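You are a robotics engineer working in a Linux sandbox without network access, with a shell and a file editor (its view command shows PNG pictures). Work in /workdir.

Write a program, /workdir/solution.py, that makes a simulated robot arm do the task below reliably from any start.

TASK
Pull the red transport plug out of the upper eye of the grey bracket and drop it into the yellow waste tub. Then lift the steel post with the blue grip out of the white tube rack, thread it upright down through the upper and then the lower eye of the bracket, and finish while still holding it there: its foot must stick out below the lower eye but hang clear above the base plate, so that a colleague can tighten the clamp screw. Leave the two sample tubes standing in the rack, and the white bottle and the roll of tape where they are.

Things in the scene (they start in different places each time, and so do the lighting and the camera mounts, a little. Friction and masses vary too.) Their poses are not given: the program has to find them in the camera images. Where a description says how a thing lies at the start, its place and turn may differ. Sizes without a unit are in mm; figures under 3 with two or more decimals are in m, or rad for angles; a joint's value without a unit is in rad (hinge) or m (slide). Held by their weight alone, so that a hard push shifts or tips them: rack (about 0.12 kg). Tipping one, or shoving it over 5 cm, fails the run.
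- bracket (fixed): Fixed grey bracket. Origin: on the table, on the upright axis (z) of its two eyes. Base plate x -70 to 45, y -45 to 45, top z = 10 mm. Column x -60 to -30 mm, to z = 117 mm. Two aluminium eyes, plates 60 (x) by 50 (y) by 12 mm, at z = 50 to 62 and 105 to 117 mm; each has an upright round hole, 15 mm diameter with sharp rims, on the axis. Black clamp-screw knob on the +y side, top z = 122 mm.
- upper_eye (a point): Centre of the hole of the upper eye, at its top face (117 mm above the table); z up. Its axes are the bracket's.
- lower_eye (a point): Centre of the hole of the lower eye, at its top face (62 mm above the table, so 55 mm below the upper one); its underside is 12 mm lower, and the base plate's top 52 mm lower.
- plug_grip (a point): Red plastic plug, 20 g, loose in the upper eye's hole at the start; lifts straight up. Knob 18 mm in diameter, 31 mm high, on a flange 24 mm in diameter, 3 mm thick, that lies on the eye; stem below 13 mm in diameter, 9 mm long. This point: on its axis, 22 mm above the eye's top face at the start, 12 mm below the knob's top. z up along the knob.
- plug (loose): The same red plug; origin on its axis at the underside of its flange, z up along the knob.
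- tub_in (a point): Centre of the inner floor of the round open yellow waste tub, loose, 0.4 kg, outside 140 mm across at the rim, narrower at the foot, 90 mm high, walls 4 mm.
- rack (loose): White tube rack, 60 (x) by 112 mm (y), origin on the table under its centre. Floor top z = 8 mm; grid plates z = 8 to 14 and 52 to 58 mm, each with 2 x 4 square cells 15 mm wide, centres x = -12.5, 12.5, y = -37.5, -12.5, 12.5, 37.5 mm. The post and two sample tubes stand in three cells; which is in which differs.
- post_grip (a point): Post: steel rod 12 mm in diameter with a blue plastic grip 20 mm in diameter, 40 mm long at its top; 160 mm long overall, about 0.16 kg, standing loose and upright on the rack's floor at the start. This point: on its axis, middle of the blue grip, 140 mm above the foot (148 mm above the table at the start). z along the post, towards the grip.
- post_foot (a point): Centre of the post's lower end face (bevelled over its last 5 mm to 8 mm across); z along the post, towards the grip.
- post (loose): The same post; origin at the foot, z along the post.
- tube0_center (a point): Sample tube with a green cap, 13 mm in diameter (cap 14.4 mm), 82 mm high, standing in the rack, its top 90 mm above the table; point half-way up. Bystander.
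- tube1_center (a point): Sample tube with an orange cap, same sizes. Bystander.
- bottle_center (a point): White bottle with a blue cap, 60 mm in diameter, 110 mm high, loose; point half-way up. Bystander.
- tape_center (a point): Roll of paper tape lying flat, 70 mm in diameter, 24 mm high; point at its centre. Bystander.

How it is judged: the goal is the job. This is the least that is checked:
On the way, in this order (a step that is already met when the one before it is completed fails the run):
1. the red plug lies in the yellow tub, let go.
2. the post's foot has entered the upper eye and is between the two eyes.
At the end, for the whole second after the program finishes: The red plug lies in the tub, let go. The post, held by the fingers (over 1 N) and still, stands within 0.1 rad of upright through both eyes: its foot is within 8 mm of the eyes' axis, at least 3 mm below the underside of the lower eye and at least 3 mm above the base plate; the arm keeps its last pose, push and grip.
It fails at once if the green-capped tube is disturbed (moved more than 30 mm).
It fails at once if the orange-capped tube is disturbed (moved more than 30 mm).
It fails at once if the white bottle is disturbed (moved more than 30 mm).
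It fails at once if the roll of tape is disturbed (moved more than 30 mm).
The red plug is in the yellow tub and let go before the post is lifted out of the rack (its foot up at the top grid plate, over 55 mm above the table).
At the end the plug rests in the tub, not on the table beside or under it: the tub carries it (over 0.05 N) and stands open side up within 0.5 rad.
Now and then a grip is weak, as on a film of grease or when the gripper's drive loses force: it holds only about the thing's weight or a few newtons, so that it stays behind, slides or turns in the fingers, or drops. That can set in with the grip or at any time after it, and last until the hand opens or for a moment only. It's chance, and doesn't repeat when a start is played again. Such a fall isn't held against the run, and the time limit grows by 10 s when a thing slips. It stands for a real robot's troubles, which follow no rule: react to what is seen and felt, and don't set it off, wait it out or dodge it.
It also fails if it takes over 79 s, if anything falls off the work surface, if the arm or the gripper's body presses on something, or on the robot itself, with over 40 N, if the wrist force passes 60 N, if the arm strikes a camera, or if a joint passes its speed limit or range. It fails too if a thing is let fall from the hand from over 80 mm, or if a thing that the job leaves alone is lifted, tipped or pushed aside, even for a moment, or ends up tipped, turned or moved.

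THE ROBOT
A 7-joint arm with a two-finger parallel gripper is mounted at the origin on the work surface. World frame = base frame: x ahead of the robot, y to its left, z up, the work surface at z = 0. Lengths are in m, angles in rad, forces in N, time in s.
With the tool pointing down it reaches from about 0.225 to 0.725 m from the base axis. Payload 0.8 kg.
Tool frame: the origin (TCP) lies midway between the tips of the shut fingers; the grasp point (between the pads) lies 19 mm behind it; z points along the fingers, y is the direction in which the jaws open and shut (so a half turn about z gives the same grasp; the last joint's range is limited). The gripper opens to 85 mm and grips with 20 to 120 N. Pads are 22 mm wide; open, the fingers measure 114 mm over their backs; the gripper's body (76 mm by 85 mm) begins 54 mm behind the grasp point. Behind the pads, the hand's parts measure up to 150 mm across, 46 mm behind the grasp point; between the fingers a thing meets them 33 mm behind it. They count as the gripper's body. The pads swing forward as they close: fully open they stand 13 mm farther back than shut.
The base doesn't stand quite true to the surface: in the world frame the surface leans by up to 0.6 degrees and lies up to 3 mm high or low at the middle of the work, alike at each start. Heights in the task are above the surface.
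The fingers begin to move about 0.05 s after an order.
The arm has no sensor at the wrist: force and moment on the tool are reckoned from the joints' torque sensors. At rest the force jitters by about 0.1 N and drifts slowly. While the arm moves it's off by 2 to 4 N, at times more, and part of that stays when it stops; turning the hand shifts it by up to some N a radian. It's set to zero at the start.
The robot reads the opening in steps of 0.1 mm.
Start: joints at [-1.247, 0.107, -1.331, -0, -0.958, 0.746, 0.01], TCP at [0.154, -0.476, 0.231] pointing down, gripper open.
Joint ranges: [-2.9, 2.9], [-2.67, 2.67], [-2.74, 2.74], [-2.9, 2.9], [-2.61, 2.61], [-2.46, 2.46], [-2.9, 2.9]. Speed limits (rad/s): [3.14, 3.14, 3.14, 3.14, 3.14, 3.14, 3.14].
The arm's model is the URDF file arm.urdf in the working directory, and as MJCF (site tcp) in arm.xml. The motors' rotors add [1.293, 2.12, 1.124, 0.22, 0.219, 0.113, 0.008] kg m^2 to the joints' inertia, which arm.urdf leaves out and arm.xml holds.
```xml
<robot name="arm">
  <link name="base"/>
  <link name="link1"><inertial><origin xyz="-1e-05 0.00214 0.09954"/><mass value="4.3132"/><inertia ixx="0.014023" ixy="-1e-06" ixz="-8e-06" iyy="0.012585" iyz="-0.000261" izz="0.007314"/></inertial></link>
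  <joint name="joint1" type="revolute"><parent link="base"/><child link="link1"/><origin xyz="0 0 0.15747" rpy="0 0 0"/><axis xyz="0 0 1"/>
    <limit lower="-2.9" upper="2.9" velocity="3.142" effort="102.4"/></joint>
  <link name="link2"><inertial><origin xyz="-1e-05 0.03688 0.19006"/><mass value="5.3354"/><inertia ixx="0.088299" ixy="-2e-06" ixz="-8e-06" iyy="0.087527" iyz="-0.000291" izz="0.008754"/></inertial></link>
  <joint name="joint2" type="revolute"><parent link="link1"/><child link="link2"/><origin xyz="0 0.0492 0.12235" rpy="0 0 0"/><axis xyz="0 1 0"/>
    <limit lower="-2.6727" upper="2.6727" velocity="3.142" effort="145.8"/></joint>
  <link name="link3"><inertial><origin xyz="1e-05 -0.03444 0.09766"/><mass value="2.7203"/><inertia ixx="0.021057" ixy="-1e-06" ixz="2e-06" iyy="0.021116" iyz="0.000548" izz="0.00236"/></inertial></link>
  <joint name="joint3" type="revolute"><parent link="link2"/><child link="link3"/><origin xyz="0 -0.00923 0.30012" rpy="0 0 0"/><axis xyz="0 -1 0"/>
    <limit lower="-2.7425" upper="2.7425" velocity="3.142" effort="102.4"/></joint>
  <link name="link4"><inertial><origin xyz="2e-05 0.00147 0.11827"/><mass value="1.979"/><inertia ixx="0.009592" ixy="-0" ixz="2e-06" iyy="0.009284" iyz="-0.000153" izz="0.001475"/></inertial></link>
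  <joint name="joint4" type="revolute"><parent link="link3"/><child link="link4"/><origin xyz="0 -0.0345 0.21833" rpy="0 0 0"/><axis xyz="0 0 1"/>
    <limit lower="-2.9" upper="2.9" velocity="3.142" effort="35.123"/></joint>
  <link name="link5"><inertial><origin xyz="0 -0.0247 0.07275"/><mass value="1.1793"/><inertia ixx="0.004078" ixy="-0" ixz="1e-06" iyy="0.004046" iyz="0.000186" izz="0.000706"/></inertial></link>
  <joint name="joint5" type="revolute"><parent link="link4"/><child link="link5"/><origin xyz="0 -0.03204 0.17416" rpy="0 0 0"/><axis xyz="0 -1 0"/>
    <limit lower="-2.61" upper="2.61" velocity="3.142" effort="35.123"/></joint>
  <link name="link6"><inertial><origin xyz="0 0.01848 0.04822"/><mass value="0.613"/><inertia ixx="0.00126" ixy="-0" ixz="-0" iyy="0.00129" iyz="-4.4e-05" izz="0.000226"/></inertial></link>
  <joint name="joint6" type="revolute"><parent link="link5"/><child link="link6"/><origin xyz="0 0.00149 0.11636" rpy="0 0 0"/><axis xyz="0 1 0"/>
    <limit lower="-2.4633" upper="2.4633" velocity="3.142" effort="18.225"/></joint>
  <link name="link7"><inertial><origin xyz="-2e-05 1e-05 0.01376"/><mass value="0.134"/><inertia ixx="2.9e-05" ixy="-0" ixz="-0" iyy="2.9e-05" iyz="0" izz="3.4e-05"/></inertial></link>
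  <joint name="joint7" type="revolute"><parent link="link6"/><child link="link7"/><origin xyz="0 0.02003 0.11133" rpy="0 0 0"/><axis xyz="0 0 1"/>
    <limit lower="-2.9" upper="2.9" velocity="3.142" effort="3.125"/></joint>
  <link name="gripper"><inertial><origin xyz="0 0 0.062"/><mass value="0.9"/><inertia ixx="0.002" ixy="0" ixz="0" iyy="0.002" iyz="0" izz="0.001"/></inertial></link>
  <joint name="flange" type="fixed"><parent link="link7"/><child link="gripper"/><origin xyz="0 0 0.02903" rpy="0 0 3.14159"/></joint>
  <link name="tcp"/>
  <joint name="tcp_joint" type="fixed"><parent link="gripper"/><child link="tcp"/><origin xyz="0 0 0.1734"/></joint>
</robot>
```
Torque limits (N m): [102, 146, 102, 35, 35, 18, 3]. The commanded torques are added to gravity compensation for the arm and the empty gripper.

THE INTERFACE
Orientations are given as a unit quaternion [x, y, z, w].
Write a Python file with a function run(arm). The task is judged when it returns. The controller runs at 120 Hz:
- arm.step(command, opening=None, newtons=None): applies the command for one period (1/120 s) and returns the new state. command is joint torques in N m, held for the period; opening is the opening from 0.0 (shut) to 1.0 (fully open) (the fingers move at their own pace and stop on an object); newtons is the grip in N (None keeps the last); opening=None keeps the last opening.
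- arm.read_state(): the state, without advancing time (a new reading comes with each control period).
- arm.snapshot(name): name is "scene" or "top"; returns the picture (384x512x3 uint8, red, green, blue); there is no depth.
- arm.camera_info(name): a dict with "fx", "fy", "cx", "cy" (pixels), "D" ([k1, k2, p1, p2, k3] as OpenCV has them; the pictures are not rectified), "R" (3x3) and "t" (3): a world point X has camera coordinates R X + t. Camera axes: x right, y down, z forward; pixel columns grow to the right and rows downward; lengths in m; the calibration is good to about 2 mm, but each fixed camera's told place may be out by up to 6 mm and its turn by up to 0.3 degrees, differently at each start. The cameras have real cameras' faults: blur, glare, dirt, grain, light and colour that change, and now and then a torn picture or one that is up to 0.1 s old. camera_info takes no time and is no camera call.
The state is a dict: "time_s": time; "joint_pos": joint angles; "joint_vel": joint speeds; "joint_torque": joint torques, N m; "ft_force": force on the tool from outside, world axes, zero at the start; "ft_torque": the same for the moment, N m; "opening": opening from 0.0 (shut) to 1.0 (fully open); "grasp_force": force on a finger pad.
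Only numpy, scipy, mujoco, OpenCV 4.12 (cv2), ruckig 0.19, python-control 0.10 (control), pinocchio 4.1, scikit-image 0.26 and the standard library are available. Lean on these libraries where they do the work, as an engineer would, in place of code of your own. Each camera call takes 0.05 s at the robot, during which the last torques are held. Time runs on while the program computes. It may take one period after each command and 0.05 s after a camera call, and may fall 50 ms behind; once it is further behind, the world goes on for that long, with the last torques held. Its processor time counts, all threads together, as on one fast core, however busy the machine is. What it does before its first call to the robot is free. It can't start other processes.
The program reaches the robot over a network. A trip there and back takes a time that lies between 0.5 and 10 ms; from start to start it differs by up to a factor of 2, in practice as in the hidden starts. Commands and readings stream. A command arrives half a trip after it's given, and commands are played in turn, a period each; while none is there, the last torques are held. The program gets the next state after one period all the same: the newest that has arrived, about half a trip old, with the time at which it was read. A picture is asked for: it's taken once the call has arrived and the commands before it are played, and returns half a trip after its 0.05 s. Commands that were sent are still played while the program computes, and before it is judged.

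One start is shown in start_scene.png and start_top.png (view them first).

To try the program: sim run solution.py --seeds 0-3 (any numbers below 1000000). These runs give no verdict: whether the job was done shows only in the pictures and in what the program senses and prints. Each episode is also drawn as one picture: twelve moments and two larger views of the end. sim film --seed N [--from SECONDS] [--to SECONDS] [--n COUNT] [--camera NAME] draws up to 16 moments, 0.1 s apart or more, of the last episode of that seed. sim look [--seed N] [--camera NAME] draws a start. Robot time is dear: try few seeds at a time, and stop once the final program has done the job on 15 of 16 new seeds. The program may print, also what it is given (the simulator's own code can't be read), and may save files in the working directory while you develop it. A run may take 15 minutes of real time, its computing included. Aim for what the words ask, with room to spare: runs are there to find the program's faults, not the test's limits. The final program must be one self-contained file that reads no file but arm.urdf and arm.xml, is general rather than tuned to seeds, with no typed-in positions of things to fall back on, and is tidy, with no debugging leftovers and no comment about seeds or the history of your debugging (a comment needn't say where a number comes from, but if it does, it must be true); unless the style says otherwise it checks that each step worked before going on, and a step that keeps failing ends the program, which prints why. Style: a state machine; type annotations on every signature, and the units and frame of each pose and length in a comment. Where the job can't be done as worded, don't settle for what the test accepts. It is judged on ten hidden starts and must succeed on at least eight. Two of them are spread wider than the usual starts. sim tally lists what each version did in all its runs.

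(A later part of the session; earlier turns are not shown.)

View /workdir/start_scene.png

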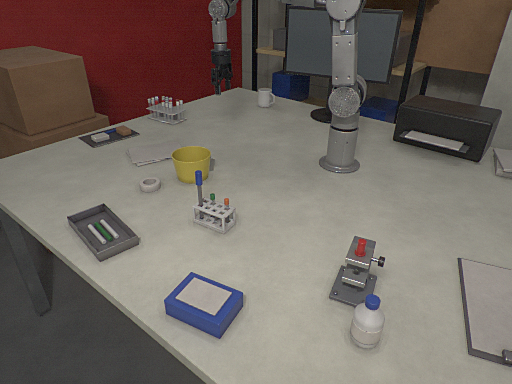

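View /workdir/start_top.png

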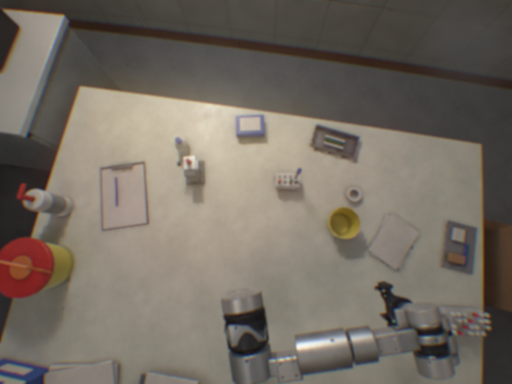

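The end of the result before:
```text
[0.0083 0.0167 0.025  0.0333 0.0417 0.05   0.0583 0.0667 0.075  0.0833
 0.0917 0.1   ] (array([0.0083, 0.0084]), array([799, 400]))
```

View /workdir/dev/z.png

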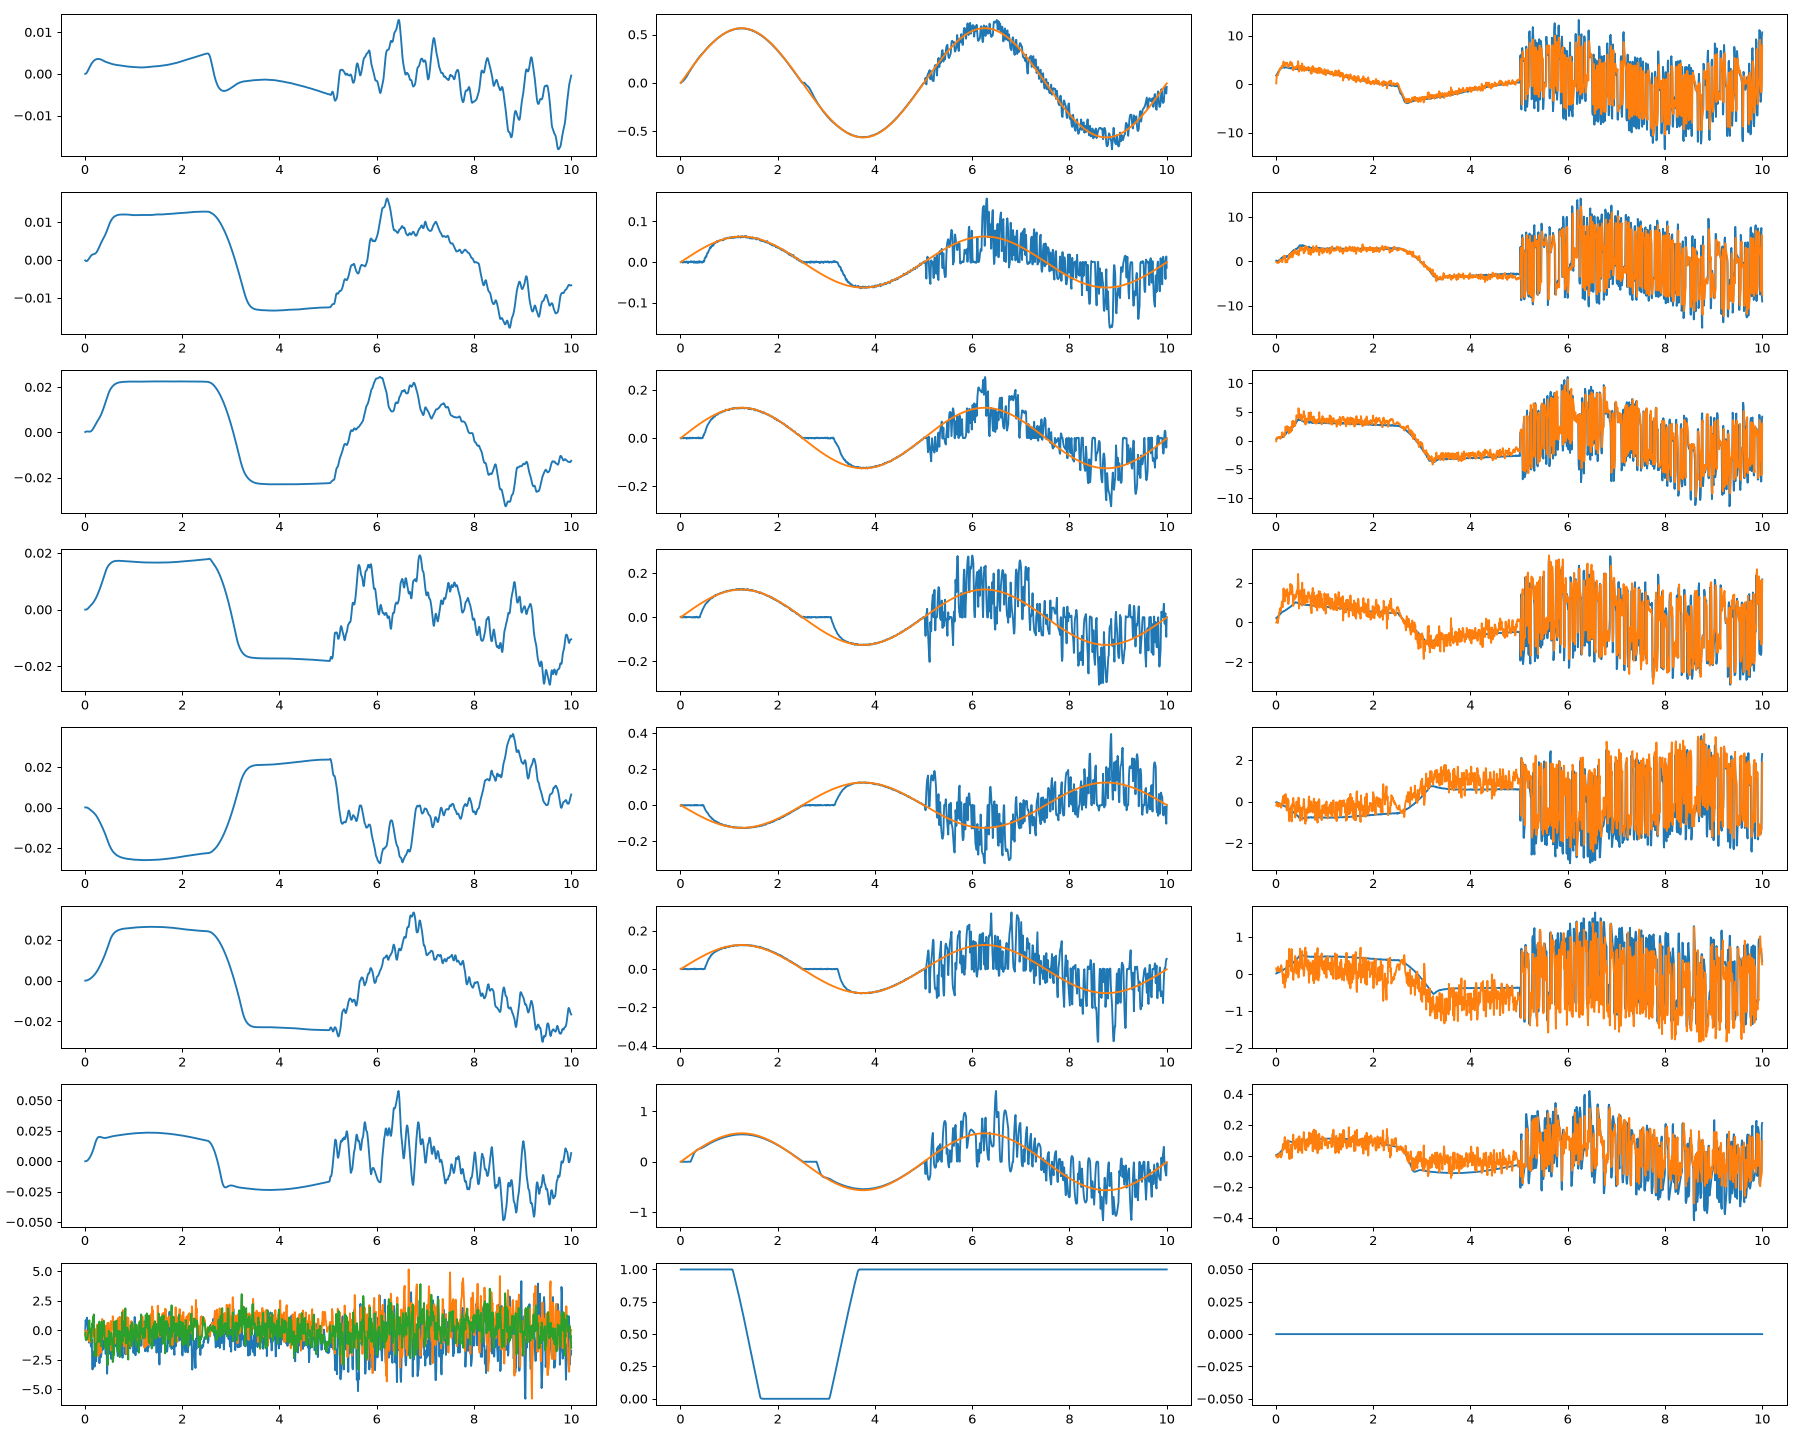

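```bash
cd /workdir; cat > dev/p2.py <<'E'
import pickle,numpy as np,mujoco
np.set_printoptions(precision=3,suppress=True,linewidth=200)
L=pickle.load(open('dev/sysid.pkl','rb')); g=lambda k:np.array([l[k] for l in L])
m=mujoco.MjModel.from_xml_path('arm.xml'); d=mujoco.MjData(m)
t=g('time_s');q=g('joint_pos');v=g('joint_vel');u=g('u')
a=np.gradient(v,axis=0)*120; a=np.vstack([np.zeros(7),np.diff(v,axis=0)*120])
I=[];C=[];G=[]
for x,y,z in zip(q,v,a):
    d.qpos[:]=x;d.qvel[:]=0;mujoco.mj_forward(m,d);g0=d.qfrc_bias.copy();d.qvel[:]=y;mujoco.mj_forward(m,d);r=np.zeros(7);mujoco.mj_mulM(m,d,r,z);I.append(r);C.append(d.qfrc_bias-g0);G.append(g0)
I=np.array(I);C=np.array(C);G=np.array(G)
for j in range(7):
    k=np.arange(5,len(t));k=k[(np.abs(v[k,j])>0.02)&(v[k,j]*v[k-1,j]>0)&(np.abs(v[k-1,j])>0.02)]
    A=np.c_[u[k,j],u[k-1,j],u[k-2,j],u[k-3,j],-np.sign(v[k,j]),-v[k,j],np.ones(len(k))]
    x=np.linalg.lstsq(A,I[k,j]+C[k,j],rcond=None)[0]
    k2=k[t[k]<5]; x2=np.linalg.lstsq(np.c_[np.sign(v[k2,j]),v[k2,j],np.ones(len(k2))],u[k2,j]-I[k2,j]-C[k2,j],rcond=None)[0]
    print(j,x,np.std(A@x-I[k,j]-C[k,j]).round(3),x2,G[:,j].mean().round(1))
for x in([-1.247,0.107,-1.331,0,-0.958,0.746,0.01],q[0]):
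    d.qpos[:]=x;mujoco.mj_forward(m,d);print(d.site_xpos[0],d.site_xmat[0])
print(np.std(np.diff(q[310:340],axis=0),axis=0)*1e3, np.std(v[310:340],axis=0)); print(q[310:325,1]*1e3)
print(np.abs(np.diff(q,axis=0)*120-(v[1:]+v[:-1])/2)[600:].mean(0),np.abs(np.diff(q,axis=0)*120-(v[1:]))[600:].mean(0))
print(g('opening')[120:205])
E
python dev/p2.py
```

```text
0 [ 0.015  1.716 -0.017 -0.489  1.856  0.709  0.002] 2.698 [ 1.412  0.825 -0.002] 0.0
1 [  0.1     1.755  -0.015  -0.555   4.991 -16.28    0.145] 3.833 [ 3.139 -1.954  0.   ] -26.4
2 [ 0.046  1.718 -0.039 -0.39   4.54  -5.347 -0.053] 2.814 [ 2.826  1.812 -0.003] 21.1
3 [-0.006  1.423 -0.277 -0.21   0.633 -0.205  0.032] 0.956 [0.686 0.392 0.001] -0.3
4 [-0.     1.387 -0.146 -0.35   0.751 -1.442 -0.008] 0.589 [ 0.625  0.375 -0.001] 1.3
5 [-0.066  1.334 -0.24  -0.227  0.402 -0.813 -0.   ] 0.386 [ 0.395  0.251 -0.   ] 0.4
6 [0.001 1.034 0.003 0.003 0.065 0.094 0.   ] 0.004 [0.062 0.091 0.   ] -0.0
[ 0.154 -0.476  0.231] [ 0.309 -0.951 -0.    -0.951 -0.309  0.    -0.     0.    -1.   ]
[ 0.153 -0.469  0.22 ] [ 0.309 -0.951 -0.007 -0.951 -0.309  0.025 -0.026 -0.001 -1.   ]
[0.545 0.011 0.009 0.033 0.011 0.009 0.166] [0.063 0.001 0.001 0.001 0.001 0.001 0.023]
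[203.623 203.61  203.628 203.618 203.607 203.597 203.591 203.585 203.586 203.578 203.566 203.567 203.557 203.564 203.552]
[0.047 0.028 0.028 0.05  0.043 0.046 0.024] [0.052 0.032 0.033 0.059 0.054 0.054 0.058]
[0.999 0.999 0.999 0.999 0.999 0.999 0.999 0.999 0.994 0.984 0.973 0.96  0.947 0.936 0.923 0.91  0.896 0.883 0.87  0.858 0.844 0.831 0.817 0.803 0.79  0.776 0.762 0.748 0.734 0.72  0.706 0.692 0.676
 0.662 0.648 0.633 0.619 0.604 0.59  0.574 0.56  0.545 0.53  0.514 0.499 0.485 0.47  0.454 0.439 0.424 0.408 0.392 0.377 0.361 0.346 0.331 0.315 0.299 0.283 0.268 0.253 0.236 0.221 0.205 0.19  0.175
 0.16  0.144 0.129 0.114 0.098 0.084 0.069 0.055 0.04  0.024 0.014 0.008 0.004 0.003 0.001 0.001 0.    0.    0.   ]
```

```bash
cd /workdir; cat > dev/p3.py <<'E'
import pickle,numpy as np,mujoco,matplotlib.pyplot as plt
from scipy import signal
from scipy.optimize import least_squares
np.set_printoptions(precision=3,suppress=True,linewidth=200)
L=pickle.load(open('dev/sysid.pkl','rb'))[600:]; g=lambda k:np.array([l[k] for l in L])
m=mujoco.MjModel.from_xml_path('arm.xml'); d=mujoco.MjData(m)
t=g('time_s');q=g('joint_pos');v=g('joint_vel');u=g('u')
d.qpos[:]=q.mean(0);mujoco.mj_forward(m,d);M=np.zeros((7,7))
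for i in range(7): r=np.zeros(7);mujoco.mj_mulM(m,d,r,np.eye(7)[i]);M[i]=r
print(M); J=m.dof_armature; Ml=M-np.diag(J)
a=np.vstack([np.zeros(7),np.diff(v,axis=0)*120]); w=np.hanning(len(t))[:,None]**.3
fr=np.array([1.4,3.,2.85,.69,.62,.39,.06]); vm=(v+np.roll(v,1,0))/2
ts=np.roll(u,1,0)-fr*(v+np.roll(v,1,0))/(np.abs(v)+np.abs(np.roll(v,1,0))+1e-3)-J*a
A=np.fft.rfft(a*w,axis=0);T=np.fft.rfft(ts*w,axis=0);f=np.fft.rfftfreq(len(t),1/120);ok=(f>2)&(f<35)
def res(x):
    k=np.exp(x[:7]);c=np.exp(x[7:]);s=2j*np.pi*f[ok][:,None,None];Z=np.diag(k)+np.diag(c)*s
    Q=np.linalg.solve(Ml*s*s+Z,Z@A[ok][...,None]);e=((Ml@Q)[...,0]-T[ok])/np.abs(T[ok]).mean(0)
    return np.r_[e.real.ravel(),e.imag.ravel()]
for k0 in(.3,1,3):
    r=least_squares(res,np.log(np.r_[k0*np.array([1e4,1e4,1e4,3e3,3e3,1e3,1e3]),20,20,20,5,5,2,1]));print(r.cost/ok.sum(),np.exp(r.x))
fig,ax=plt.subplots(2,6,figsize=(20,7))
for j in range(6):
    ff,P=signal.csd(np.roll(u[:,j],1),a[:,j],120,nperseg=120);_,U=signal.welch(u[:,j],120,nperseg=120)
    ax[0,j].semilogy(ff,abs(P/U));ax[0,j].axhline(np.linalg.inv(M)[j,j]);ax[0,j].axhline(1/J[j],c='r');ax[1,j].plot(ff,np.angle(P))
plt.tight_layout();plt.savefig('dev/z.png',dpi=80)
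E
python dev/p3.py
```

View /workdir/dev/z.png

```text
[[ 2.401 -0.083 -0.005  0.226 -0.008  0.002 -0.001]
 [-0.083  4.097 -0.946  0.019 -0.01  -0.037  0.   ]
 [-0.005 -0.946  1.994 -0.016  0.135 -0.031 -0.   ]
 [ 0.226  0.019 -0.016  0.333 -0.003 -0.001 -0.   ]
 [-0.008 -0.01   0.135 -0.003  0.33  -0.061  0.   ]
 [ 0.002 -0.037 -0.031 -0.001 -0.061  0.157 -0.   ]
 [-0.001  0.    -0.    -0.     0.    -0.     0.009]]
1.104663075305815 [1.804e+03 2.658e+03 1.889e+03 6.239e+02 5.775e+02 3.705e+02 2.257e-11 1.291e+01 2.117e+01 1.358e+01 3.857e+00 3.579e+00 2.404e+00 1.701e+11]
2.1263699906525924 [1088.314 2742.726 1680.042    0.       0.     149.742    2.865    7.661   21.004   10.966    0.     104.502    0.946    0.14 ]
5.776023940198025 [2.843e-178 2.245e-056 1.073e+005 1.121e+090 1.479e+067 8.678e-151 1.768e-009 1.588e+001 1.987e+001 1.969e+291 2.313e-007 2.668e-322 1.068e+000 1.333e+083]
/workdir/dev/p3.py:16: RuntimeWarning: overflow encountered in exp
  k=np.exp(x[:7]);c=np.exp(x[7:]);s=2j*np.pi*f[ok][:,None,None];Z=np.diag(k)+np.diag(c)*s
/workdir/dev/p3.py:16: RuntimeWarning: invalid value encountered in multiply
  k=np.exp(x[:7]);c=np.exp(x[7:]);s=2j*np.pi*f[ok][:,None,None];Z=np.diag(k)+np.diag(c)*s
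```

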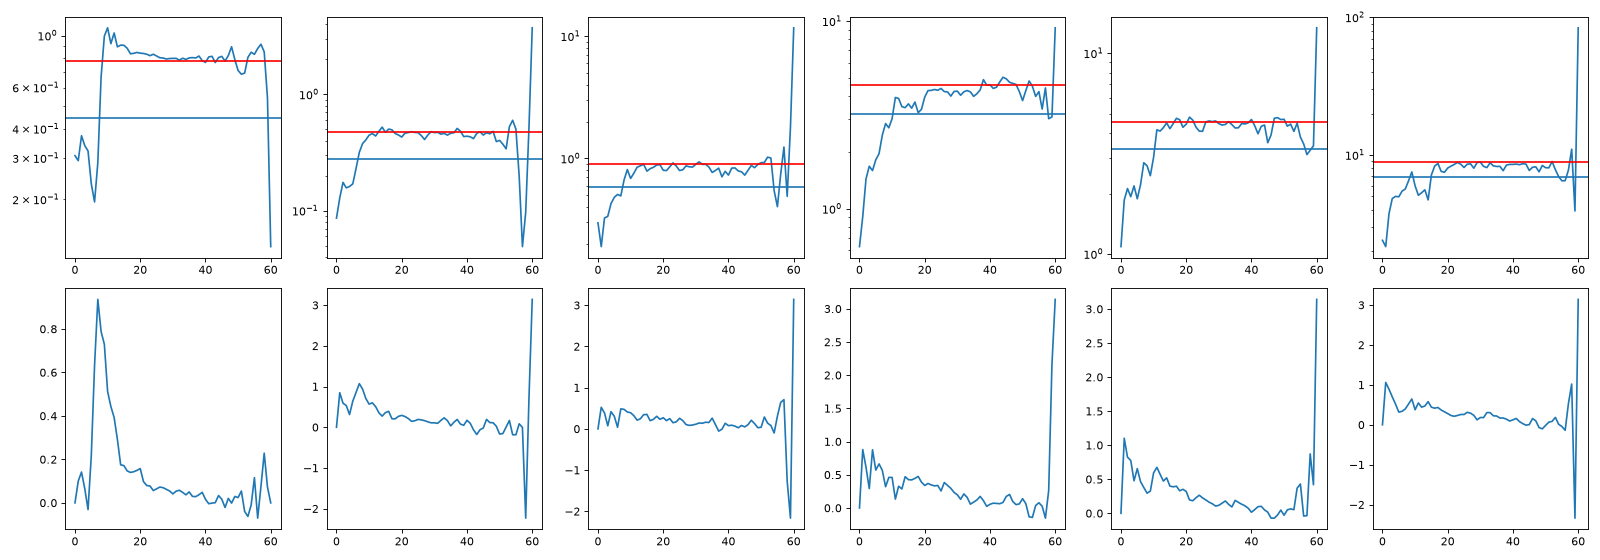

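```bash
cd /workdir; cat >> dev/p3.py <<'E'
Qr=np.fft.rfft((q-np.linspace(q[0],q[-1],len(t)))*w,axis=0)
fig,ax=plt.subplots(2,7,figsize=(20,7))
for j in range(7):
    dq=np.diff(q[:,j])*120; vv=vm[1:,j]
    ff,P=signal.csd(vv,dq,120,nperseg=120);_,U=signal.welch(vv,120,nperseg=120)
    ax[0,j].plot(ff[:40],abs(P/U)[:40]);ax[1,j].plot(ff[:40],np.angle(P)[:40])
plt.tight_layout();plt.savefig('dev/z.png',dpi=80)
E
python dev/p3.py >/dev/null 2>&1
```

View /workdir/dev/z.png

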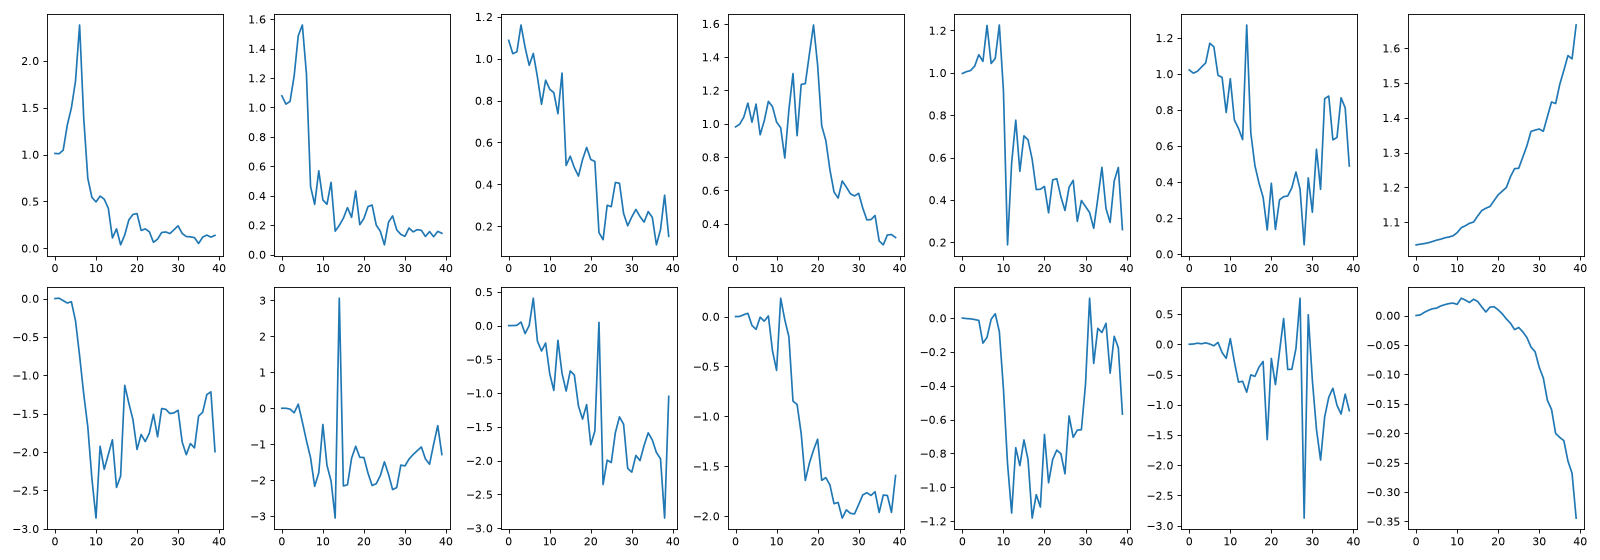

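```bash
cd /workdir; cat > dev/v1.py <<'E'
import pickle,numpy as np,cv2
np.set_printoptions(precision=3,suppress=True,linewidth=200)
def norm(fr):
    im=np.median(fr,0).astype(np.float32)
    s=cv2.resize(im.astype(np.uint8),None,fx=.25,fy=.25,interpolation=cv2.INTER_AREA)
    bg=cv2.resize(cv2.GaussianBlur(cv2.medianBlur(s,31).astype(np.float32),(0,0),2),(512,384))
    return im/np.maximum(bg,20)
for c,(y0,y1,x0,x1) in(('scene',(140,330,130,420)),('top',(125,255,140,370))):
  out=[]
  for n in range(24):
    d=pickle.load(open(f'dev/data/{n}.pkl','rb'));im=norm(d[c]);r,g,b=cv2.split(cv2.GaussianBlur(im,(0,0),.7))
    sc=np.dstack([b-np.maximum(r,g),(np.minimum(r,g)-b)*.5,r-g-np.maximum(g-b,0)])
    out.append(np.clip(sc[y0:y1,x0:x1]*500,0,255).astype(np.uint8))
  o=np.vstack([np.hstack(out[6*r:6*r+6]) for r in range(4)])
  cv2.imwrite(f'dev/z_{c}.png',cv2.resize(o,(1740,int(o.shape[0]*1740/o.shape[1]))))
cv2.imwrite('dev/z.png',np.vstack([cv2.imread('dev/z_scene.png'),cv2.imread('dev/z_top.png')]))
E
python dev/v1.py
```

View /workdir/dev/z.png

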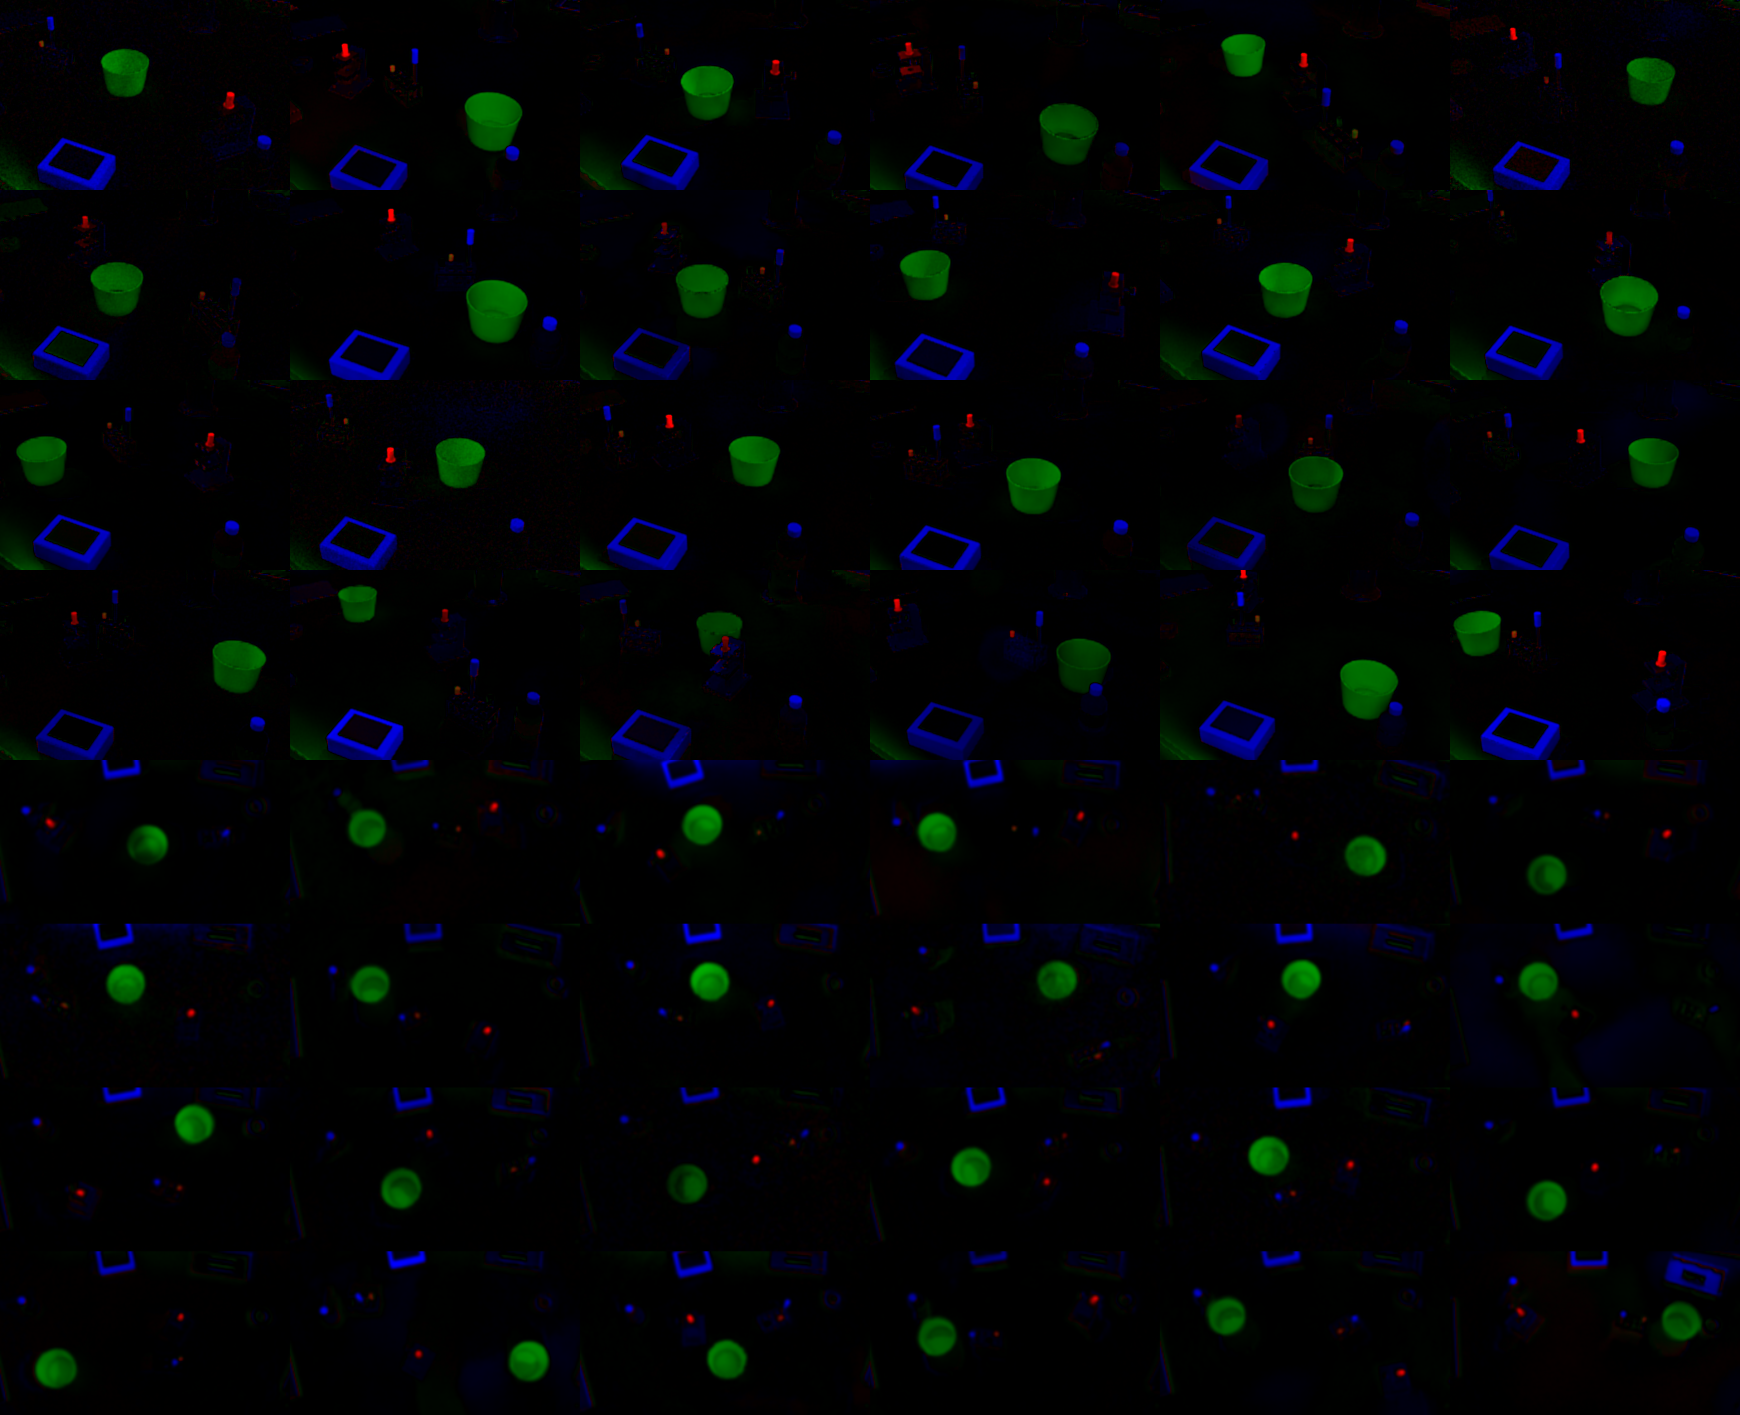

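```bash
cd /workdir; cat > dev/lin.py <<'E'
import numpy as np,mujoco,scipy.linalg as sl
np.set_printoptions(precision=3,suppress=True,linewidth=200)
m=mujoco.MjModel.from_xml_path('arm.xml'); d=mujoco.MjData(m)
K=np.diag([1800,2750,1830,580,560,350.]);Dm=K*.0065;J=np.diag(m.dof_armature[:6])
def worst(kp,kd,ki,q,n):
    d.qpos[:]=q;mujoco.mj_forward(m,d);M=np.zeros((7,7))
    for i in range(7): r=np.zeros(7);mujoco.mj_mulM(m,d,r,np.eye(7)[i]);M[i]=r
    Mi=np.linalg.inv(M[:6,:6]-J);Ji=np.linalg.inv(J);Z=np.zeros((6,6));I=np.eye(6)
    A=np.block([[Z,Z,I,Z,Z],[Z,Z,Z,I,Z],[-Mi@K,Mi@K,-Mi@Dm,Mi@Dm,Z],[Ji@K,-Ji@K,Ji@Dm,-Ji@Dm,Ji],[Z]*5])
    E=sl.expm(A/120);N=30+6*n;F=np.zeros((N,N));F[:24,:24]=E[:24,:24];F[24:30,24:30]=I;F[24:30,:6]=I/120
    C=np.zeros((6,N));C[:,:6]=-np.diag(kp);C[:,18:24]=-np.diag(kd);C[:,24:30]=-np.diag(kp)*ki
    F[30:36]=C
    for i in range(1,n):F[30+6*i:36+6*i,24+6*i:30+6*i]=I
    F[:24,-6:]=E[:24,24:];s=np.log(np.linalg.eigvals(F).astype(complex)+1e-12)*120;z=-s.real/abs(s);i=z.argmin();return z[i].round(2),abs(s[i]).round()
for a in(20,25,30,35):
  for p in(200,300,400,500):
    kd=a*m.dof_armature[:6];kp=p*m.dof_armature[:6]
    print(a,p,[tuple(map(float,worst(kp,kd,3,q,n))) for q in([0,.1,-1.33,0,-.96,.75,0],[0,.6,-1.1,0,-.8,.65,0]) for n in(1,2,3)])
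E
python dev/lin.py
```

```text
20 200 [(0.2, 8.0), (0.17, 9.0), (0.13, 9.0), (0.16, 8.0), (0.13, 8.0), (0.09, 8.0)]
20 300 [(0.13, 11.0), (0.08, 11.0), (0.03, 11.0), (0.09, 10.0), (0.05, 10.0), (0.0, 10.0)]
20 400 [(0.08, 13.0), (0.02, 13.0), (-0.05, 13.0), (0.05, 12.0), (-0.01, 12.0), (-0.06, 12.0)]
20 500 [(0.03, 14.0), (-0.03, 15.0), (-0.1, 14.0), (0.01, 13.0), (-0.05, 13.0), (-0.11, 13.0)]
25 200 [(0.34, 79.0), (0.21, 83.0), (0.11, 61.0), (0.27, 8.0), (0.21, 84.0), (0.1, 61.0)]
25 300 [(0.23, 11.0), (0.18, 11.0), (0.11, 61.0), (0.19, 10.0), (0.14, 10.0), (0.09, 11.0)]
25 400 [(0.16, 13.0), (0.09, 13.0), (0.03, 13.0), (0.12, 12.0), (0.06, 12.0), (0.0, 12.0)]
25 500 [(0.1, 15.0), (0.03, 15.0), (-0.04, 15.0), (0.07, 14.0), (0.01, 14.0), (-0.06, 14.0)]
30 200 [(0.36, 83.0), (0.19, 85.0), (0.08, 63.0), (0.36, 84.0), (0.19, 86.0), (0.07, 62.0)]
30 300 [(0.36, 11.0), (0.19, 85.0), (0.08, 63.0), (0.29, 10.0), (0.19, 86.0), (0.08, 62.0)]
30 400 [(0.25, 13.0), (0.18, 13.0), (0.08, 63.0), (0.2, 12.0), (0.14, 12.0), (0.07, 13.0)]
30 500 [(0.18, 15.0), (0.09, 15.0), (0.02, 15.0), (0.13, 14.0), (0.06, 14.0), (-0.0, 14.0)]
35 200 [(0.37, 120.0), (0.17, 87.0), (0.05, 64.0), (0.37, 122.0), (0.17, 88.0), (0.04, 63.0)]
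35 300 [(0.38, 121.0), (0.17, 87.0), (0.05, 64.0), (0.37, 123.0), (0.17, 88.0), (0.05, 64.0)]
35 400 [(0.36, 13.0), (0.17, 87.0), (0.05, 65.0), (0.29, 12.0), (0.17, 88.0), (0.05, 64.0)]
35 500 [(0.26, 15.0), (0.16, 16.0), (0.06, 65.0), (0.2, 14.0), (0.13, 14.0), (0.05, 14.0)]
```

```bash
cd /workdir; cat > solution.py <<'E'
"""Pull the plug from the bracket, bin it, and thread the post through both eyes.

Conventions: lengths in m, angles in rad, forces in N, times in s. Positions are in the
world (= robot base) frame unless a comment names another. Pixels are (column, row).
"""
from __future__ import annotations

from collections import Counter, deque
from dataclasses import dataclass, replace
from enum import Enum, auto
from typing import Any, Callable

import cv2
import mujoco
import numpy as np
import ruckig
from scipy import ndimage
from scipy.spatial.transform import Rotation

Array = np.ndarray
DT = 1 / 120  # s, control period
UP = np.array([0.0, 0.0, 1.0])  # world frame

# Gripper, m.
STROKE = 0.085
PAD_BEHIND_TCP = 0.019  # grasp point, along the tool's -z

# Heights above the work surface, m.
EYE_TOP = 0.117
BASE_PLATE_TOP = 0.010
PLUG_TOP = 0.151
TUB_RIM = 0.090
RACK_FLOOR = 0.008

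# Post, m along its axis from the foot.
POST_GRIP = 0.140
ROD_LENGTH = 0.120
ROD_RADIUS = 0.006
POST_WEIGHT = 1.6  # N


class TaskError(Exception):
    """The job cannot go on; the message says why."""


def unit(azimuth: float) -> Array:
    """Horizontal unit vector, world frame."""
    return np.array([np.cos(azimuth), np.sin(azimuth), 0.0])


def at_height(point: Array, z: float) -> Array:
    """The point (m, world) moved vertically to height z (m, world)."""
    return np.array([point[0], point[1], z])


# ------------------------------------------------------------------------------ motion

@dataclass(frozen=True)
class Pose:
    """Tool pose whose jaw direction (tool y) is horizontal."""

    pos: Array  # m, world: TCP
    yaw: float  # rad, world: azimuth of the jaw direction
    pitch: float = 0.0  # rad about the jaw direction; 0 points straight down

    @property
    def rot(self) -> Array:
        """Tool axes as columns, world frame."""
        jaw = unit(self.yaw)
        down = np.column_stack([np.cross(jaw, -UP), jaw, -UP])
        return Rotation.from_rotvec(self.pitch * jaw).as_matrix() @ down

    def shifted(self, offset: Array) -> Pose:
        """The pose moved by offset (m, world)."""
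        return replace(self, pos=self.pos + offset)

    def toward(self, goal: Pose, share: float) -> Pose:
        return Pose(self.pos + share * (goal.pos - self.pos),
                    self.yaw + share * (goal.yaw - self.yaw),
                    self.pitch + share * (goal.pitch - self.pitch))


class Model:
    """Kinematics and rigid-body dynamics of the arm."""

    def __init__(self) -> None:
        self.m = mujoco.MjModel.from_xml_path("arm.xml")
        self.m.opt.gravity[:] = 0.0  # the robot compensates gravity itself
        self.d = mujoco.MjData(self.m)

    def tool(self, q: Array) -> tuple[Array, Array]:
        """TCP position (m) and tool axes, world frame."""
        self.d.qpos[:] = q
        mujoco.mj_kinematics(self.m, self.d)
        return self.d.site_xpos[0].copy(), self.d.site_xmat[0].reshape(3, 3).copy()

    def jacobian(self, q: Array) -> Array:
        """6 x 7 Jacobian of the TCP, world frame, linear rows first."""
        self.tool(q)
        mujoco.mj_comPos(self.m, self.d)
        jac = np.zeros((6, 7))
        mujoco.mj_jacSite(self.m, self.d, jac[:3], jac[3:], 0)
        return jac

    def torque(self, q: Array, vel: Array, acc: Array) -> Array:
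        """Inertial joint torques, N m."""
        self.d.qpos[:], self.d.qvel[:], self.d.qacc[:] = q, vel, acc
        self.m.opt.disableflags |= mujoco.mjtDisableBit.mjDSBL_CONSTRAINT
        mujoco.mj_inverse(self.m, self.d)
        return self.d.qfrc_inverse.copy()

    def solve(self, pose: Pose, q: Array, posture: Array, pull: float) -> Array:
        """Joint angles near q for the pose, drawn by the share `pull` towards the posture."""
        rot = pose.rot
        for _ in range(2):
            pos_now, rot_now = self.tool(q)
            error = np.r_[pose.pos - pos_now, Rotation.from_matrix(rot @ rot_now.T).as_rotvec()]
            jac = self.jacobian(q)
            drift = pull * (posture - q) * [0, 1, 1, 1, 1, 1, 0]
            q = q + drift + jac.T @ np.linalg.solve(jac @ jac.T + 1e-5 * np.eye(6), error - jac @ drift)
            pull = 0.0
        return q


class Robot:
    """Straight-line tool moves on top of a joint servo with friction compensation."""

    KP = np.array([480.0, 760.0, 450.0, 100.0, 100.0, 55.0, 5.0])  # N m / rad
    KD = np.array([41.0, 68.0, 36.0, 6.8, 6.8, 3.5, 0.25])  # N m s / rad
    FRICTION = np.array([1.3, 2.8, 2.5, 0.6, 0.55, 0.35, 0.06])  # N m
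    INTEGRAL_RATE = 2.5  # 1/s
    FORCE_LIMIT = 35.0  # N

    def __init__(self, arm: Any, model: Model) -> None:
        self.arm, self.model = arm, model
        self.state = arm.read_state()
        self.q = np.array(self.state["joint_pos"])  # joint reference
        self.posture = self.q.copy()
        self.vel = np.zeros(7)
        self.integral = np.zeros(7)  # N m
        self.payload = 0.0  # N, weight in the hand
        self.yielding = False  # True in contact: no integral action, so the arm gives way
        self.forces: deque[Array] = deque([np.zeros(3)], maxlen=8)
        self.hand: tuple[float, float] = (1.0, 20.0)  # commanded opening (0 to 1) and grip (N)
        pos, rot = model.tool(self.q)
        self.pose = Pose(pos, float(np.arctan2(rot[1, 1], rot[0, 1])))  # pose reference
        # Jaw azimuth (rad) relative to joint 1 when the last joint is in mid range.
        self.neutral_yaw = self.pose.yaw - self.q[0] + self.q[6]
        self.leveller = rot @ self.pose.rot.T  # sag at the start, taken out by the first move

    @property
    def force(self) -> Array:
        """Smoothed outside force on the tool, N, world frame."""
        return np.mean(self.forces, axis=0)

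    @property
    def gap(self) -> float:
        """Distance between the pads, m."""
        return STROKE * self.state["opening"]

    def tool(self) -> tuple[Array, Array]:
        """Measured TCP position (m) and tool axes, world frame."""
        return self.model.tool(self.state["joint_pos"])

    def wrist_yaw(self, azimuth: float, point: Array, period: float = np.pi) -> float:
        """The jaw azimuth, modulo period, that turns the last joint least at point (m, world)."""
        neutral = self.neutral_yaw + np.arctan2(point[1], point[0])
        return float(azimuth + period * np.round((neutral - azimuth) / period))

    def _send(self, torque: Array) -> None:
        weight = self.payload * self.model.jacobian(self.q)[2]
        self.state = self.arm.step(torque + weight, *self.hand)
        self.forces.append(np.array(self.state["ft_force"]))
        if np.linalg.norm(self.force) > self.FORCE_LIMIT:
            raise TaskError("the hand ran into something")

    def _servo(self, q: Array) -> None:
        vel = (q - self.q) / DT
        acc = np.clip((vel - self.vel) / DT, -12.0, 12.0)
        error = self.q - self.state["joint_pos"]
        self.q, self.vel = q, vel
        if not self.yielding:
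            self.integral += self.INTEGRAL_RATE * DT * self.KP * error
            self.integral = np.clip(self.integral, -self.FRICTION, self.FRICTION)
        self._send(self.model.torque(q, vel, acc) + self.KP * error + self.integral
                   + self.KD * (vel - self.state["joint_vel"])
                   + 0.85 * self.FRICTION * np.tanh((vel + 8.0 * error) / 0.008))

    def wait(self, seconds: float) -> None:
        for _ in range(round(seconds / DT)):
            self._servo(self.q)

    def rest(self) -> None:
        """Leave the arm to its joint friction, which holds it while no commands are sent."""
        self._send(np.zeros(7))

    def move(self, goal: Pose, speed: float = 0.45, acc: float = 1.2,
             stop: Callable[[], bool] | None = None) -> bool:
        """Go straight to goal (speed in m/s, acc in m/s^2). True if `stop` ended the move."""
        start = self.pose
        length = max(float(np.linalg.norm(goal.pos - start.pos)), 0.2 * abs(goal.yaw - start.yaw),
                     0.45 * abs(goal.pitch - start.pitch), 1e-5)  # m, turns counted as arcs
        request, path = ruckig.InputParameter(1), ruckig.Trajectory(1)
        request.current_position, request.target_position = [0.0], [length]
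        request.max_velocity, request.max_acceleration, request.max_jerk = [speed], [acc], [6 * acc]
        ruckig.Ruckig(1).calculate(request, path)
        for t in np.arange(DT, path.duration + DT, DT):
            (done,), (rate,), _ = path.at_time(min(t, path.duration))
            self.pose = start.toward(goal, done / length)
            q = self.model.solve(self.pose, self.q, self.posture, 6.0 * rate * DT)
            step = q - self.q
            if np.any(np.abs(q) > self.model.m.jnt_range[:, 1] - 0.05):
                raise TaskError("the move needs a joint beyond its range")
            self._servo(self.q + step / max(1.0, np.abs(step).max() / (2.4 * DT)))
            if stop is not None and stop():
                self.vel = np.zeros(7)
                return True
        return False
E
cat > dev/fake.py <<'E'
import numpy as np,mujoco
class Fake:
    def __init__(s,delay=1,fs=1.0):
        s.m=mujoco.MjModel.from_xml_path('arm.xml');s.J=s.m.dof_armature.copy();s.m.dof_armature[:]=1e-3;s.d=mujoco.MjData(s.m)
        s.K=np.array([1800,2750,1830,580,560,350.,100]);s.D=s.K*.0065;s.D[6]=.2
        s.th=np.array([-1.247,0.107,-1.331,0,-0.958,0.746,0.01]);s.w=np.zeros(7);s.d.qpos[:]=s.th;mujoco.mj_forward(s.m,s.d);s.d.qpos[:]-=s.d.qfrc_bias/s.K
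        s.F=np.array([1.4,3.1,2.85,.69,.62,.39,.062])*fs;s.B=np.array([.8,1.5,1.5,.39,.38,.25,.09]);s.buf=[np.zeros(7)]*delay;s.t=0;s.log=[];s.g=mujoco.MjData(s.m)
    def read_state(s): return dict(time_s=s.t,joint_pos=s.d.qpos+np.random.randn(7)*7e-6,joint_vel=s.w+np.random.randn(7)*1e-3,ft_force=np.zeros(3),opening=1.,grasp_force=0)
    def step(s,u,o=None,n=None):
        s.buf.append(u);u=s.buf.pop(0);h=1/120/10;s.m.opt.timestep=h
        s.g.qpos[:]=s.d.qpos;mujoco.mj_forward(s.m,s.g)
        for i in range(10):
            ts=s.K*(s.th-s.d.qpos)+s.D*(s.w-s.d.qvel);s.d.qfrc_applied[:]=ts;mujoco.mj_step(s.m,s.d)
            w=s.w+h*(u+s.g.qfrc_bias-ts-s.B*s.w)/s.J;s.w=np.sign(w)*np.maximum(abs(w)-h*s.F/s.J,0);s.th+=h*s.w
        s.t+=1/120;s.log.append(np.r_[s.t,s.d.site_xpos[0],s.rob.pose.pos,s.w]);return s.read_state()
E
cat > dev/t1.py <<'E'
import sys;sys.path[:0]=['.','dev']
from solution import *;from fake import Fake;import matplotlib.pyplot as plt
f,ax=plt.subplots(6,1,figsize=(18,13))
for a,(dl,fs) in zip(ax,[(1,1),(2,1),(1,.65),(2,.65),(2,1.4),(3,1)]):
    F=Fake(dl,fs);r=Robot(F,Model());F.rob=r
    p=np.array([.55,.2,.19]);P=Pose(p,r.wrist_yaw(.5,p));r.move(P);r.wait(.6);r.move(P.shifted(-.04*UP),.03);r.wait(.5)
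    r.move(r.pose.shifted(.003*unit(1)),.02);r.wait(.5);r.move(replace(r.pose,yaw=P.yaw+1.57));r.wait(.5);r.move(r.pose.shifted(.15*UP),.2,.6);r.wait(1)
    for i in range(60): r.rest()
    L=np.array(F.log);a.plot(L[:,0],(L[:,1:4]-L[:,4:7])*1e3);a.set_ylim(-4,4);a.grid();print(r.q.round(2),abs(L[:,7:]).max(0).round(2))
plt.tight_layout();plt.savefig('dev/z.png',dpi=80)
E
python dev/t1.py
```

View /workdir/dev/z.png

```text
[ 0.36  0.39 -0.88 -0.   -0.86  1.02 -0.14] [1.21 0.91 0.93 0.07 0.35 0.7  2.25]
[ 0.36  0.39 -0.88  0.   -0.86  1.02 -0.14] [1.21 0.92 0.94 0.07 0.4  0.85 2.25]
[ 0.36  0.39 -0.88  0.   -0.86  1.02 -0.14] [1.21 0.91 0.93 0.08 0.35 0.72 2.25]
[ 0.36  0.39 -0.88 -0.   -0.86  1.02 -0.14] [1.21 0.92 0.93 0.08 0.42 0.88 2.25]
[ 0.36  0.39 -0.88 -0.   -0.86  1.02 -0.14] [1.21 0.92 0.94 0.06 0.37 0.82 2.25]
[ 0.36  0.39 -0.88  0.   -0.86  1.02 -0.14] [1.21 0.92 0.95 0.07 0.51 1.02 2.26]
```

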